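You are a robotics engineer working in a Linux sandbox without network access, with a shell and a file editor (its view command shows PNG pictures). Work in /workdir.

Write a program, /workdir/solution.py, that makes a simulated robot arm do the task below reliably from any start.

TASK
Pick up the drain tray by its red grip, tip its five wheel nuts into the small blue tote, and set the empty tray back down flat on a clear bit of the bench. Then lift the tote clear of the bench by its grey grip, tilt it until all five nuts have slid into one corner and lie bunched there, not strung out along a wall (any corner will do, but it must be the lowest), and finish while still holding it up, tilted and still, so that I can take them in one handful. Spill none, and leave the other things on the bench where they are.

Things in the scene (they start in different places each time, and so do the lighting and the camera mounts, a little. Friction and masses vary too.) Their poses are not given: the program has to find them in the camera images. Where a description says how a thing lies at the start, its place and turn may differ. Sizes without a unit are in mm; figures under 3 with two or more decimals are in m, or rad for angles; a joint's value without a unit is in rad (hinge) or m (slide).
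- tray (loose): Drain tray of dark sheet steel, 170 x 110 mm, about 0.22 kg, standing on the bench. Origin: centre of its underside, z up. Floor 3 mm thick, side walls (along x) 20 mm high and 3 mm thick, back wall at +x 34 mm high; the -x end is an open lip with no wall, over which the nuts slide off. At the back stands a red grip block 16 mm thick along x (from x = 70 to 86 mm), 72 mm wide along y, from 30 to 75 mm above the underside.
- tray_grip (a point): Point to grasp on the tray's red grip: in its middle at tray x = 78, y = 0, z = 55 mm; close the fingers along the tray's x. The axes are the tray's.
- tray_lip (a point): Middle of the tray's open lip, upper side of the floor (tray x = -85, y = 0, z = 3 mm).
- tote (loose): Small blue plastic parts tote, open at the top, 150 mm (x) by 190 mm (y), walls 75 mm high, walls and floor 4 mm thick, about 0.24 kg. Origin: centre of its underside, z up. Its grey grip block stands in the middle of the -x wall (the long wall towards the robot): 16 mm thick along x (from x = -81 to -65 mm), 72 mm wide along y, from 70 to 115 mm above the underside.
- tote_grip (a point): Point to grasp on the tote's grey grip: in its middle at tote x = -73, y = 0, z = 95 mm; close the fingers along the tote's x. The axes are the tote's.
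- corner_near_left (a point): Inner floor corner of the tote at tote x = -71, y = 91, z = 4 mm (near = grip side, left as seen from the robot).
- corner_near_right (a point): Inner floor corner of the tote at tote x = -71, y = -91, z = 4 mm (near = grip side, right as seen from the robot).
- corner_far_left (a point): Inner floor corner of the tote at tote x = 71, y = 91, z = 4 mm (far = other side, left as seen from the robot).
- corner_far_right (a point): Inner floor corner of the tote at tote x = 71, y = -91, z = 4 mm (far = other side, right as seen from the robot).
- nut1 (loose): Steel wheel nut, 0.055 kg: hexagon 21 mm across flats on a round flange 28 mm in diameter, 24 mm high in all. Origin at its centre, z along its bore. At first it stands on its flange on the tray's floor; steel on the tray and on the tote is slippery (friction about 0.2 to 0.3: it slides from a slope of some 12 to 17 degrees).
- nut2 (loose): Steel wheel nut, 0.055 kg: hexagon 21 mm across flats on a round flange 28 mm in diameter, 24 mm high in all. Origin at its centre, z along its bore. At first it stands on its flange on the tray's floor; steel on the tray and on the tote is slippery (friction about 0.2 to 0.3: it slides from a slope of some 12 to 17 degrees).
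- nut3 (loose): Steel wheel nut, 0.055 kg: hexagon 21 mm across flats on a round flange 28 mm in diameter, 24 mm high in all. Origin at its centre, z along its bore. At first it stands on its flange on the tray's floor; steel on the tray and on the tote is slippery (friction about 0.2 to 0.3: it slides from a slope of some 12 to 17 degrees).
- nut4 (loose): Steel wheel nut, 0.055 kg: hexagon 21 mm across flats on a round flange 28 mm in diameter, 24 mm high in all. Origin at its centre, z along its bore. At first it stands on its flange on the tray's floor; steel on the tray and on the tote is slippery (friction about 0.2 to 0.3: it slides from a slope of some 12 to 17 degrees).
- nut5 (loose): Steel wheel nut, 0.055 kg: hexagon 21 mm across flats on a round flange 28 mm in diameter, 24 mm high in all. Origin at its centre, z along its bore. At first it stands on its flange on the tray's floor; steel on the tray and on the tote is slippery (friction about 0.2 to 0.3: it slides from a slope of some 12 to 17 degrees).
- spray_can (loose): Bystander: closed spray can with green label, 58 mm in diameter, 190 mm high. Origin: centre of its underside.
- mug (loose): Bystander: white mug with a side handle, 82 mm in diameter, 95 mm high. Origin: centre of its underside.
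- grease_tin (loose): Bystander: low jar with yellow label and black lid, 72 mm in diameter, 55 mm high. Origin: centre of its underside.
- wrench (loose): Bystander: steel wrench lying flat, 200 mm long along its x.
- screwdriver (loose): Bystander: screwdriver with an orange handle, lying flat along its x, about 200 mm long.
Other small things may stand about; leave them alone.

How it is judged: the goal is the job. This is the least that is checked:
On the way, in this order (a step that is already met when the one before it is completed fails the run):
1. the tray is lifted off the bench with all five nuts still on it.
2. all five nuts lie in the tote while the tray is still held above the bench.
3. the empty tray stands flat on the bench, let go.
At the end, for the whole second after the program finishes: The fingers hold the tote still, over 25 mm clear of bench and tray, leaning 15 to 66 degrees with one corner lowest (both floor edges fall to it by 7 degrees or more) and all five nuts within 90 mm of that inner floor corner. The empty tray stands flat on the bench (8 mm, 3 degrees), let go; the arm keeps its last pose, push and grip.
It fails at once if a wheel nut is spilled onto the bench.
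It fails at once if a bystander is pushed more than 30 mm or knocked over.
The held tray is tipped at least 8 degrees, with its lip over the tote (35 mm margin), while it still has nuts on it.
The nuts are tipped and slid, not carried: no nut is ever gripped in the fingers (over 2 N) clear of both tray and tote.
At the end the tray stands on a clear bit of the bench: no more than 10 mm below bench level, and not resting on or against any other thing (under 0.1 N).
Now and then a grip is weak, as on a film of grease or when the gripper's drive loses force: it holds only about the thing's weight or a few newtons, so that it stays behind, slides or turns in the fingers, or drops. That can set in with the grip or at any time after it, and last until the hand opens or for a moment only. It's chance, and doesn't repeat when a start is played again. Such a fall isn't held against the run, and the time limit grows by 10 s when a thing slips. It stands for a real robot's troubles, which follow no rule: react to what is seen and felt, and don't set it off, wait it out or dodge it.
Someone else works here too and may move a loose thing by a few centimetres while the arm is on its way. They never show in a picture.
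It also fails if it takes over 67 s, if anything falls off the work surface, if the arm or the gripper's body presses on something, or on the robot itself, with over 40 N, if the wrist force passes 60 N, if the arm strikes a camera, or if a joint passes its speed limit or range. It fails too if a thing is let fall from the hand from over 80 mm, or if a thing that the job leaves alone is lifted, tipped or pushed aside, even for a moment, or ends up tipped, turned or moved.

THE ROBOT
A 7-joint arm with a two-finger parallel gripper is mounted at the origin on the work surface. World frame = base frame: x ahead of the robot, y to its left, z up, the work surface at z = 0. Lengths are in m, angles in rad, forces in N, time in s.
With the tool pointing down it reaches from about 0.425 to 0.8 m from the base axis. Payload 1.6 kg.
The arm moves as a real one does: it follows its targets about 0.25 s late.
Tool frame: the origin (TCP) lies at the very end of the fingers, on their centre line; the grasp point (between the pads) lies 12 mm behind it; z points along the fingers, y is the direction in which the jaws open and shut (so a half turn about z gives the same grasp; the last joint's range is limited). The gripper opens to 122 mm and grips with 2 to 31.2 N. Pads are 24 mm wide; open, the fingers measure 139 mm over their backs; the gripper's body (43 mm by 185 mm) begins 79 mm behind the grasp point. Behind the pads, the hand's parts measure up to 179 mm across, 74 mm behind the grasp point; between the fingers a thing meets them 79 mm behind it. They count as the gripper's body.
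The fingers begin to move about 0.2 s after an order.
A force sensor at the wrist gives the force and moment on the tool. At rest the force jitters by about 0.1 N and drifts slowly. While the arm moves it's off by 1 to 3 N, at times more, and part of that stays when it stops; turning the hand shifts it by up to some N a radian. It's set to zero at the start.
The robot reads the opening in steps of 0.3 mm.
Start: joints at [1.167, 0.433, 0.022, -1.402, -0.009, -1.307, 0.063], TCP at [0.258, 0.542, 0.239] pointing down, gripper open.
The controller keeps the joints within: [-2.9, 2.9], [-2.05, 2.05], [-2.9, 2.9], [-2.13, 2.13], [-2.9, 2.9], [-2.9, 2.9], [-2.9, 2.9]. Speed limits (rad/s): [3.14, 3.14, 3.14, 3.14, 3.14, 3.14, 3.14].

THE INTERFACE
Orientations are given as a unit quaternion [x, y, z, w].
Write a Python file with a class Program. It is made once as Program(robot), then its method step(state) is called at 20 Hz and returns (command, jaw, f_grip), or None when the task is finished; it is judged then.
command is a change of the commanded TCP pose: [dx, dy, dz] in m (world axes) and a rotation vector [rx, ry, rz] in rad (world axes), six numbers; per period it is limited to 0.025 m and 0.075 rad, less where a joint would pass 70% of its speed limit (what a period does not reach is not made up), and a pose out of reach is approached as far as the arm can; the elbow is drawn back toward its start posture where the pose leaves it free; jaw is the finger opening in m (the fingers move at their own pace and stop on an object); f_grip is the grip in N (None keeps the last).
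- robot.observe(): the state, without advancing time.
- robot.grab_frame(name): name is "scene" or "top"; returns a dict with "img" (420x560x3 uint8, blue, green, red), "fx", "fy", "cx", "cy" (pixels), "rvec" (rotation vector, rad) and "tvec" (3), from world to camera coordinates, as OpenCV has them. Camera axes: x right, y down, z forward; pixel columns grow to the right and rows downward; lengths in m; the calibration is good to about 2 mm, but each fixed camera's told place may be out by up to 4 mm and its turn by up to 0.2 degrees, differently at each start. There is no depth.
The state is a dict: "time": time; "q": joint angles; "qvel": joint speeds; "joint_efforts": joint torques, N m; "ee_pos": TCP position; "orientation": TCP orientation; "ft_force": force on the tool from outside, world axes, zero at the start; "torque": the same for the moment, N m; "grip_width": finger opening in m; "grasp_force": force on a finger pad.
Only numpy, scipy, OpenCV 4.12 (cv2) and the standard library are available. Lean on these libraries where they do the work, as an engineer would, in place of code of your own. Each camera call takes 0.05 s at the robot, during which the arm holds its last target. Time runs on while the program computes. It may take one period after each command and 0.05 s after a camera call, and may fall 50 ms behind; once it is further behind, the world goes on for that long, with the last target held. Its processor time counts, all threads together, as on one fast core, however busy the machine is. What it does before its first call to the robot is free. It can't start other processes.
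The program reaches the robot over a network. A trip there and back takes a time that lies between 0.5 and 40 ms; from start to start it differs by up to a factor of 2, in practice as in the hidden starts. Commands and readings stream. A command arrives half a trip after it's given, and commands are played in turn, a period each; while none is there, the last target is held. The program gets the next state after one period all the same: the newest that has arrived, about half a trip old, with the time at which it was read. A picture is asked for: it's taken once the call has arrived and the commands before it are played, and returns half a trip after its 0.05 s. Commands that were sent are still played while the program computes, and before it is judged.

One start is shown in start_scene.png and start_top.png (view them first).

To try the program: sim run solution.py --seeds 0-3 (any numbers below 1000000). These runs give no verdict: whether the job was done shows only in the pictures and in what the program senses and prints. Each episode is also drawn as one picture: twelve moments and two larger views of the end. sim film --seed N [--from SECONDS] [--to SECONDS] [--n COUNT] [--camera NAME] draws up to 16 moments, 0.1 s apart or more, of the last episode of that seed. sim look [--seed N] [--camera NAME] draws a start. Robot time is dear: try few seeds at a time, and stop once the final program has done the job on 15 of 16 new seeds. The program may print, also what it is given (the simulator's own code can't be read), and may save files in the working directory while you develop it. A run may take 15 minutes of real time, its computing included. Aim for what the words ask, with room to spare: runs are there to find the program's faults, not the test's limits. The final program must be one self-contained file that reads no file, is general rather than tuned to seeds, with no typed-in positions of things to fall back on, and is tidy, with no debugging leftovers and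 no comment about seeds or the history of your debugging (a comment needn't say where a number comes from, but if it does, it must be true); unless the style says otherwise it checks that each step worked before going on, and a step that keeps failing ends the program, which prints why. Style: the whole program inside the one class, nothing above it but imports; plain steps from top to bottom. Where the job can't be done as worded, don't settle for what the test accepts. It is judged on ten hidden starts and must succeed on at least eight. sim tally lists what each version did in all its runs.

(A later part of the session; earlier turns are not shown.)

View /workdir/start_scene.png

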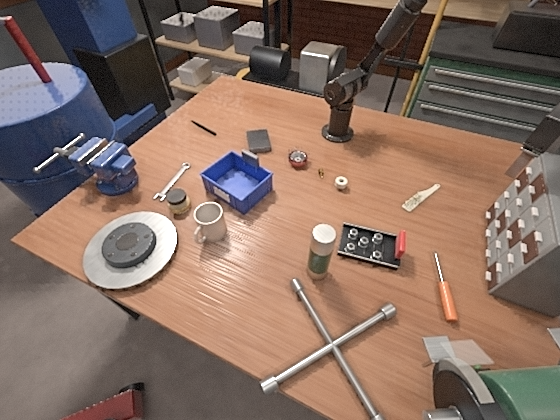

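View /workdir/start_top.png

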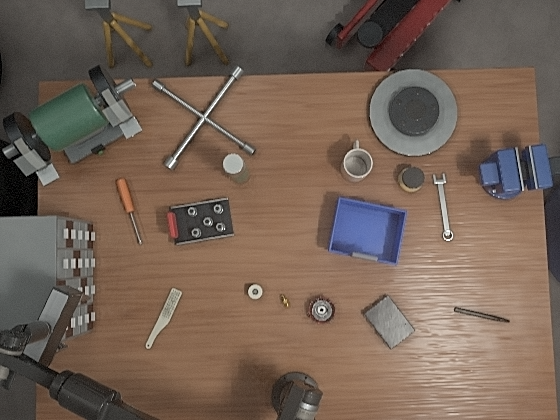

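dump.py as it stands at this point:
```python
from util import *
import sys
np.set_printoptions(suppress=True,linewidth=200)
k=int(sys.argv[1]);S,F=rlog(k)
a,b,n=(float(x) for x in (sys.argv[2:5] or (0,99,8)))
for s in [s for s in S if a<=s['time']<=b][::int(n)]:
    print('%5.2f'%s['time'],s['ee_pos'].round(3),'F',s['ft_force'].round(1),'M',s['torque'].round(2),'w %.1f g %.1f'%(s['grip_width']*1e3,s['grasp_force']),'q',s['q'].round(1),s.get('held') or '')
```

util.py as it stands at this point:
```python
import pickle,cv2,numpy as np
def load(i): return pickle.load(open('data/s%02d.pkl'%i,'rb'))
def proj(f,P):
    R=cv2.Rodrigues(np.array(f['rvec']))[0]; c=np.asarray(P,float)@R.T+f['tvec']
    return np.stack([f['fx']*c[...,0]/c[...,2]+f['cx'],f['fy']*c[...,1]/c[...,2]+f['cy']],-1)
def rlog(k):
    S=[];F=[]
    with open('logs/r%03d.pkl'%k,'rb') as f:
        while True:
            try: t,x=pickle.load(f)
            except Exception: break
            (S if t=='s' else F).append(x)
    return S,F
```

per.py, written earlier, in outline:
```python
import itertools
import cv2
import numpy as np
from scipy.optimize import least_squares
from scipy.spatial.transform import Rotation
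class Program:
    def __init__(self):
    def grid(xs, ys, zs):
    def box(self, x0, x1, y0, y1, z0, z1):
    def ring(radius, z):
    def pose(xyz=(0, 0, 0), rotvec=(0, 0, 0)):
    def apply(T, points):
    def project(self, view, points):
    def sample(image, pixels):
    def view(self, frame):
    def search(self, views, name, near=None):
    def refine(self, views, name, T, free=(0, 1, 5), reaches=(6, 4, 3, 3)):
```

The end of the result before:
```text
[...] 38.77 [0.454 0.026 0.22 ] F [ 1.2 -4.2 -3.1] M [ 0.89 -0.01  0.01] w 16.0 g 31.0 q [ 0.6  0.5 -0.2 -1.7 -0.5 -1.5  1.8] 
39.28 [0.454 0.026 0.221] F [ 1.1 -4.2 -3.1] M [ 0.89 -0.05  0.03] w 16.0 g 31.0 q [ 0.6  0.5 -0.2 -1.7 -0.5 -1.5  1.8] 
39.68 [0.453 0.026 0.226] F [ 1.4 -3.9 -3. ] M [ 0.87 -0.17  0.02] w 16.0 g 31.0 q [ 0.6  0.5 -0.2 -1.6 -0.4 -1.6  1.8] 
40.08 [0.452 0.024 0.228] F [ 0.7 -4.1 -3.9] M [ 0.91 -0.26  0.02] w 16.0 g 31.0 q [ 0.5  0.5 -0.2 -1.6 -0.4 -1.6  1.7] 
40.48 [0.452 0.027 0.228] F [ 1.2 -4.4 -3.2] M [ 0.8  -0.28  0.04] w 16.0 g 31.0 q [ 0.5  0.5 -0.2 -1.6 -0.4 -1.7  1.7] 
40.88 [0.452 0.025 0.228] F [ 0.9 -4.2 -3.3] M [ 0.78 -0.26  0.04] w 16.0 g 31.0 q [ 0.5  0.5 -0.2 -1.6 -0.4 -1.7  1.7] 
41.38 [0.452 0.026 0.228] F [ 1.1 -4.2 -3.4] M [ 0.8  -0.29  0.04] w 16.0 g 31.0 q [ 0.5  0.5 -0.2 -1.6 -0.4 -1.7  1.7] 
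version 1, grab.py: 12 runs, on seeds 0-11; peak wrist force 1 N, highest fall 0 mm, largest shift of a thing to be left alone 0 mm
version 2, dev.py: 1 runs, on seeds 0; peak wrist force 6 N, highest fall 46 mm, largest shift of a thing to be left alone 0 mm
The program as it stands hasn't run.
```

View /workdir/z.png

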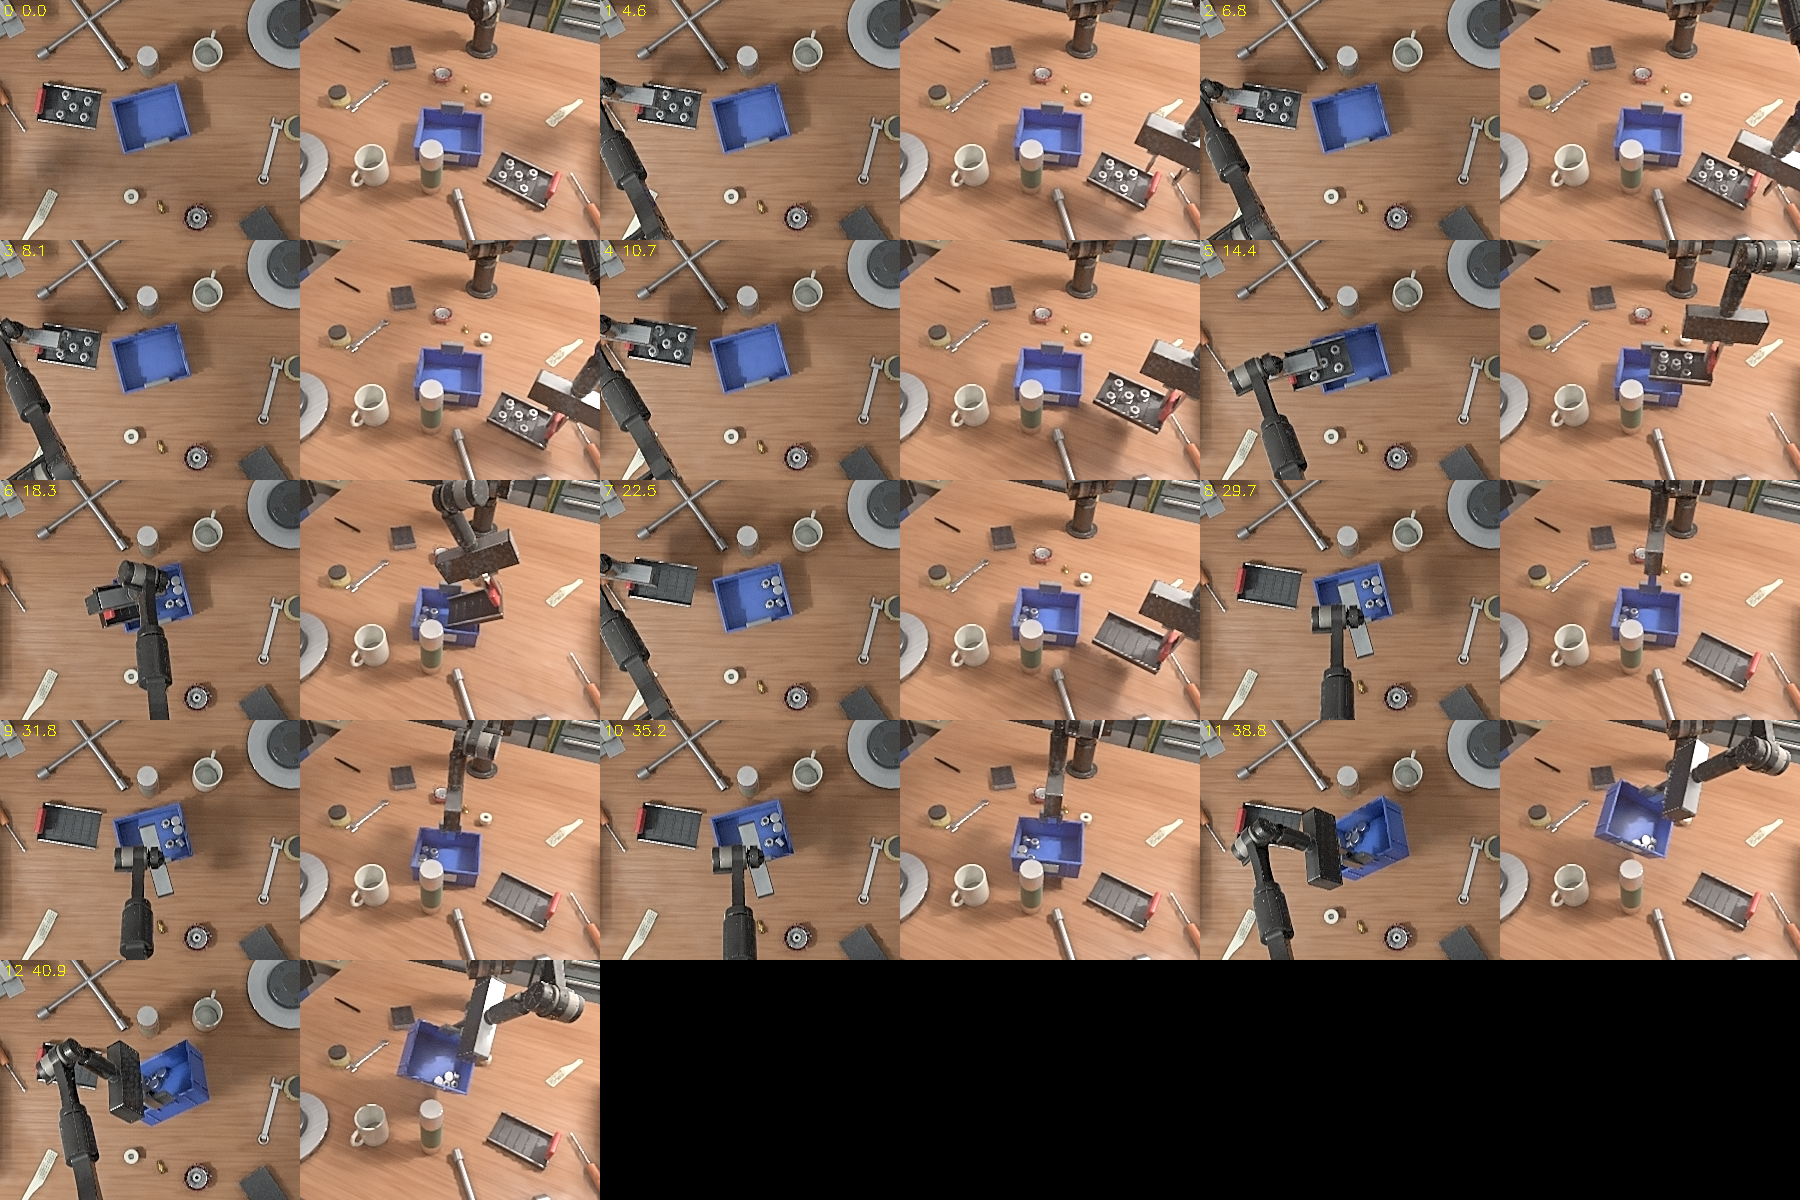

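```bash
cd /workdir; python3 dump.py 0 17.9 19.4 1; python3 dump.py 0 7 9 2; cat > t.py <<'E'
from util import *
from per import Program
from scipy.spatial.transform import Rotation as R
from scipy.optimize import least_squares
p=Program();S,F=rlog(0);inv=np.linalg.inv
def hand(s): return p.pose(s['ee_pos'],R.from_quat(s['orientation']).as_rotvec())
V=[[p.view(F[2*i]['f']),p.view(F[2*i+1]['f'])] for i in range(len(F)//2)]
T0={n:p.refine(V[0],n,p.search(V[0],n)[0])[0] for n in('tray','tote')}
tiles=[]
def show(i,n,T):
    row=[]
    for k in(0,1):
        im=cv2.resize(F[2*i+k]['f']['img'],None,fx=4,fy=4,interpolation=cv2.INTER_CUBIC)
        for _,c in p.models[n]['parts']: cv2.polylines(im,[cv2.convexHull((p.project(V[i][k],p.apply(T,c))*4+1.5).round().astype(np.int32))],True,(0,255,0))
        u=p.project(V[i][k],T[:3,3])*4
        row.append(cv2.getRectSubPix(im,(460,400),tuple(u)))
    tiles.append(np.hstack(row))
for n,g,L in(('tray',3,(4,5,6,7)),('tote',9,(10,11,12))):
    H=inv(hand(F[2*g]['st']))@T0[n]
    for i in L:
        T=hand(F[2*i]['st'])@H
        T6,q=p.refine(V[i],n,T,range(6));D=inv(T)@T6
        print(n,i,q,(D[:3,3]*1e3).round(1),np.degrees(cv2.Rodrigues(D[:3,:3])[0].ravel()).round(1))
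        show(i,n,T)
show(7,'tote',T0['tote'])
cv2.imwrite('z.png',np.vstack([np.hstack(tiles[i:i+2]) for i in range(0,8,2)]))
# kinematics
Q=np.array([s['q'] for s in S]);H=np.array([hand(s) for s in S])
def f(x):
    w=H[:,:3,3]-x[0]*H[:,:3,2]-[0,0,x[1]]
    return (w**2).sum(1)-(x[2]+x[3]*np.cos(Q[:,3])+x[4]*np.sin(Q[:,3]))
r=least_squares(f,[.3,.2,.4,.4,0]);x=r.x;print(x,np.abs(r.fun).max())
for z in(.043,.083,.15,.22): print(z,np.sqrt(x[2]+x[3]*np.cos(2.13)-x[4]*np.sin(2.13)-(z+x[0]-x[1])**2))
E
python3 t.py
```

View /workdir/z.png

```text
17.92 [0.491 0.174 0.168] F [ 1.7 -0.6 -1.4] M [-0.41 -0.15 -0.03] w 16.0 g 31.0 q [ 0.   0.4  0.1 -1.7  0.5 -1.2 -0.4] 
17.97 [0.491 0.174 0.168] F [ 1.7 -0.7 -1.4] M [-0.44 -0.17 -0.03] w 16.0 g 31.0 q [ 0.   0.4  0.1 -1.7  0.5 -1.2 -0.4] 
18.02 [0.491 0.173 0.168] F [ 1.4 -0.6 -1.7] M [-0.42 -0.17 -0.04] w 16.0 g 31.0 q [ 0.   0.4  0.1 -1.7  0.5 -1.2 -0.4] 
18.07 [0.491 0.172 0.168] F [ 1.7 -0.6 -1.3] M [-0.44 -0.14 -0.03] w 16.0 g 31.0 q [ 0.   0.4  0.1 -1.7  0.5 -1.2 -0.4] 
18.12 [0.492 0.172 0.168] F [ 1.9 -0.9 -1.6] M [-0.47 -0.17 -0.04] w 16.0 g 31.0 q [ 0.   0.4  0.1 -1.7  0.5 -1.2 -0.4] 
18.17 [0.492 0.171 0.168] F [ 1.8 -0.9 -1.6] M [-0.43 -0.15 -0.04] w 16.0 g 31.0 q [ 0.   0.4  0.1 -1.7  0.5 -1.2 -0.4] 
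18.22 [0.492 0.171 0.168] F [ 1.7 -1.4 -1.6] M [-0.47 -0.17 -0.03] w 16.0 g 31.0 q [ 0.   0.4  0.1 -1.7  0.5 -1.2 -0.4] 
18.27 [0.492 0.17  0.168] F [ 1.7 -1.  -1.6] M [-0.43 -0.15 -0.03] w 16.0 g 31.0 q [ 0.   0.4  0.1 -1.7  0.5 -1.2 -0.4] 
18.42 [0.492 0.17  0.168] F [ 1.7 -1.  -1.5] M [-0.42 -0.17 -0.03] w 16.0 g 31.0 q [ 0.   0.4  0.1 -1.7  0.5 -1.2 -0.4] 
18.47 [0.492 0.17  0.168] F [ 1.9 -1.1 -1.7] M [-0.45 -0.16 -0.03] w 16.0 g 31.0 q [ 0.   0.4  0.1 -1.7  0.5 -1.2 -0.4] 
18.52 [0.492 0.17  0.168] F [ 1.8 -1.  -1.4] M [-0.43 -0.15 -0.04] w 16.0 g 31.0 q [ 0.   0.4  0.1 -1.7  0.5 -1.2 -0.4] 
18.57 [0.492 0.17  0.168] F [ 1.6 -0.8 -1.3] M [-0.43 -0.15 -0.04] w 16.0 g 31.0 q [ 0.   0.4  0.1 -1.7  0.5 -1.2 -0.4] 
18.62 [0.493 0.17  0.168] F [ 1.6 -0.5 -1.4] M [-0.42 -0.14 -0.03] w 16.0 g 31.0 q [ 0.   0.4  0.1 -1.7  0.5 -1.2 -0.4] 
18.67 [0.493 0.169 0.168] F [ 1.6 -1.2 -1.7] M [-0.43 -0.15 -0.03] w 16.0 g 31.0 q [ 0.   0.4  0.1 -1.7  0.5 -1.2 -0.4] 
18.72 [0.494 0.169 0.167] F [ 1.8 -0.7 -1.3] M [-0.4  -0.14 -0.02] w 16.0 g 31.0 q [ 0.   0.4  0.1 -1.7  0.5 -1.2 -0.4] 
18.77 [0.496 0.168 0.166] F [ 2.2 -0.6 -0.3] M [-0.28 -0.2  -0.08] w 16.0 g 31.0 q [ 0.   0.4  0.1 -1.7  0.5 -1.2 -0.4] 
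18.82 [0.495 0.166 0.163] F [ 1.9 -1.9 -1. ] M [-0.62 -0.16 -0.01] w 16.0 g 31.0 q [ 0.   0.4  0.1 -1.7  0.5 -1.2 -0.4] 
18.87 [0.494 0.168 0.161] F [ 1.6 -1.3 -2.7] M [-0.56 -0.17 -0.04] w 16.0 g 31.0 q [ 0.   0.4  0.1 -1.7  0.5 -1.1 -0.4] 
18.92 [0.492 0.173 0.159] F [ 2.2 -0.4 -1.7] M [-0.31 -0.11 -0.03] w 16.0 g 31.0 q [ 0.1  0.4  0.1 -1.7  0.5 -1.1 -0.3] 
18.97 [0.491 0.178 0.158] F [ 1.8 -0.7 -2.2] M [-0.35 -0.15 -0.03] w 16.0 g 31.0 q [ 0.1  0.4  0.1 -1.7  0.4 -1.1 -0.3] 
19.02 [0.49  0.182 0.158] F [ 2.  -1.6 -2.1] M [-0.32 -0.16 -0.04] w 16.0 g 31.0 q [ 0.1  0.4  0.1 -1.7  0.4 -1.1 -0.3] 
19.07 [0.488 0.185 0.157] F [ 0.7 -1.  -1.8] M [-0.26 -0.12 -0.02] w 16.0 g 31.0 q [ 0.1  0.4  0.1 -1.7  0.4 -1.1 -0.3] 
19.12 [0.487 0.188 0.155] F [ 1.1 -1.5 -0.9] M [-0.28 -0.13 -0.03] w 16.0 g 31.0 q [ 0.2  0.4  0.1 -1.7  0.4 -1.1 -0.2] 
19.17 [0.486 0.191 0.154] F [ 1.7 -1.7 -1.1] M [-0.25 -0.13 -0.03] w 16.0 g 31.0 q [ 0.2  0.4  0.1 -1.7  0.3 -1.1 -0.2] 
19.22 [0.485 0.194 0.153] F [ 1.1 -0.9 -0.6] M [-0.21 -0.13 -0.04] w 16.0 g 31.0 q [ 0.2  0.4  0.1 -1.7  0.3 -1.1 -0.1] 
19.27 [0.484 0.197 0.152] F [ 0.7 -0.9 -1.9] M [-0.16 -0.11 -0.03] w 16.0 g 31.0 q [ 0.3  0.4  0.1 -1.7  0.3 -1.1 -0.1] 
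19.32 [0.483 0.2   0.15 ] F [ 1.6 -1.6 -1.9] M [-0.16 -0.11 -0.02] w 16.0 g 31.0 q [ 0.3  0.4  0.1 -1.7  0.2 -1.  -0.1] 
19.37 [0.482 0.204 0.149] F [ 2.  -1.4 -2.7] M [-0.15 -0.12 -0.02] w 16.0 g 31.0 q [ 0.3  0.4  0.1 -1.7  0.2 -1.  -0. ] 
 7.01 [0.568 0.373 0.042] F [ 2.1 -2.   0.8] M [-0.05 -0.08 -0.02] w 59.8 g 0.0 q [ 0.6  0.8  0.  -1.4 -0.  -1.   0.8] 
 7.11 [0.568 0.373 0.042] F [ 2.  -1.8  0.7] M [-0.05 -0.08 -0.02] w 55.8 g 0.0 q [ 0.6  0.8  0.  -1.4 -0.  -1.   0.8] 
 7.21 [0.568 0.373 0.041] F [ 2.  -1.9  0.8] M [-0.06 -0.06 -0.03] w 38.8 g 0.0 q [ 0.6  0.8  0.  -1.4 -0.  -1.   0.8] 
 7.31 [0.568 0.373 0.041] F [ 2.3 -1.9  0.7] M [-0.05 -0.08 -0.01] w 19.4 g 0.0 q [ 0.6  0.8  0.  -1.4 -0.  -1.   0.8] 
 7.41 [0.568 0.373 0.041] F [ 1.8 -2.2  1.3] M [-0.01 -0.05 -0.02] w 16.0 g 31.0 q [ 0.6  0.8  0.  -1.4 -0.  -1.   0.8] 
 7.51 [0.568 0.373 0.041] F [ 1.8 -2.1  1.6] M [ 0.02 -0.05 -0.02] w 16.0 g 31.0 q [ 0.6  0.8  0.  -1.4 -0.  -1.   0.8] 
 7.61 [0.568 0.373 0.041] F [ 1.8 -2.2  2.1] M [ 0.03 -0.05 -0.02] w 16.0 g 31.0 q [ 0.6  0.8  0.  -1.4 -0.  -1.   0.8] 
 7.71 [0.568 0.373 0.041] F [ 1.6 -2.3  2.7] M [ 0.02 -0.02 -0.02] w 16.0 g 31.0 q [ 0.6  0.8  0.  -1.4 -0.  -1.   0.8] 
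 7.81 [0.568 0.373 0.041] F [ 1.5 -2.4  3.3] M [ 0.01  0.01 -0.02] w 16.0 g 31.0 q [ 0.6  0.8  0.  -1.4 -0.  -1.   0.8] 
 7.91 [0.568 0.373 0.041] F [ 1.2 -2.5  4. ] M [ 0.    0.05 -0.  ] w 16.0 g 31.0 q [ 0.6  0.8  0.  -1.4 -0.  -1.   0.8] 
 8.01 [0.568 0.373 0.041] F [ 1.5 -2.4  3.3] M [ 0.    0.02 -0.02] w 16.0 g 31.0 q [ 0.6  0.8  0.  -1.4 -0.  -1.   0.8] 
 8.21 [0.568 0.373 0.041] F [ 2.1 -2.   1.9] M [ 0.01 -0.05 -0.02] w 16.0 g 31.0 q [ 0.6  0.8  0.  -1.4 -0.  -1.   0.8] 
 8.31 [0.568 0.373 0.041] F [ 2.2 -2.1  1.2] M [ 0.01 -0.05 -0.01] w 16.0 g 31.0 q [ 0.6  0.7  0.  -1.4 -0.  -1.   0.8] 
 8.41 [0.568 0.373 0.041] F [ 2.2 -2.1 -0. ] M [-0.01 -0.06  0.  ] w 16.0 g 31.0 q [ 0.6  0.7  0.  -1.4 -0.  -1.   0.8] 
 8.51 [0.568 0.373 0.041] F [ 2.5 -2.  -2.6] M [-0.05 -0.08  0.01] w 16.0 g 31.0 q [ 0.6  0.7  0.  -1.4 -0.  -1.   0.8] 
 8.61 [0.568 0.373 0.042] F [ 2.9 -2.2 -5.6] M [ 0.41 -0.21 -0.03] w 16.0 g 31.0 q [ 0.6  0.7  0.  -1.4 -0.  -1.   0.8] 
 8.71 [0.564 0.372 0.046] F [ 1.9 -2.8 -4.5] M [ 0.29 -0.08 -0.03] w 16.0 g 31.0 q [ 0.6  0.7  0.  -1.4 -0.  -1.   0.8] 
 8.81 [0.564 0.373 0.053] F [ 1.9 -2.  -5.6] M [ 0.32 -0.04 -0.06] w 16.0 g 31.0 q [ 0.6  0.7  0.  -1.4 -0.  -1.   0.8] 
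 8.91 [0.566 0.374 0.065] F [ 2.1 -2.5 -4.5] M [ 0.33 -0.14 -0.02] w 16.0 g 31.0 q [ 0.6  0.7  0.  -1.4 -0.  -1.1  0.8] 
tray 4 0.6164383561643836 [-1.3 -3.7 11.1] [-6.8 -0.1  0.7]
tray 5 0.31683168316831684 [-8.3 -1.6 12.9] [-10.3   7.6  -3.3]
tray 6 0.2019704433497537 [-4.3 -5.3 17.3] [-6.4  6.8  4.3]
tray 7 0.6164383561643836 [-1.3 -3.4 10.9] [-6.6 -0.5  0.4]
tote 10 0.5873015873015873 [ 2.2 -4.4  1. ] [ 1.4 -0.3  0.5]
tote 11 0.5707070707070707 [ 5.6 -1.6 -4.4] [-3.2 -1.2 -1.5]
tote 12 0.5124378109452736 [-6.1 -3.4  7.1] [3.3 4.6 2.9]
[ 0.29232408  0.1827673   0.29213223  0.41375977 -0.11857055] 0.008959778688964415
0.043 0.38712277148571045
0.083 0.36886243760756315
0.15 0.3252197556782874
0.22 0.25402744027904295
```

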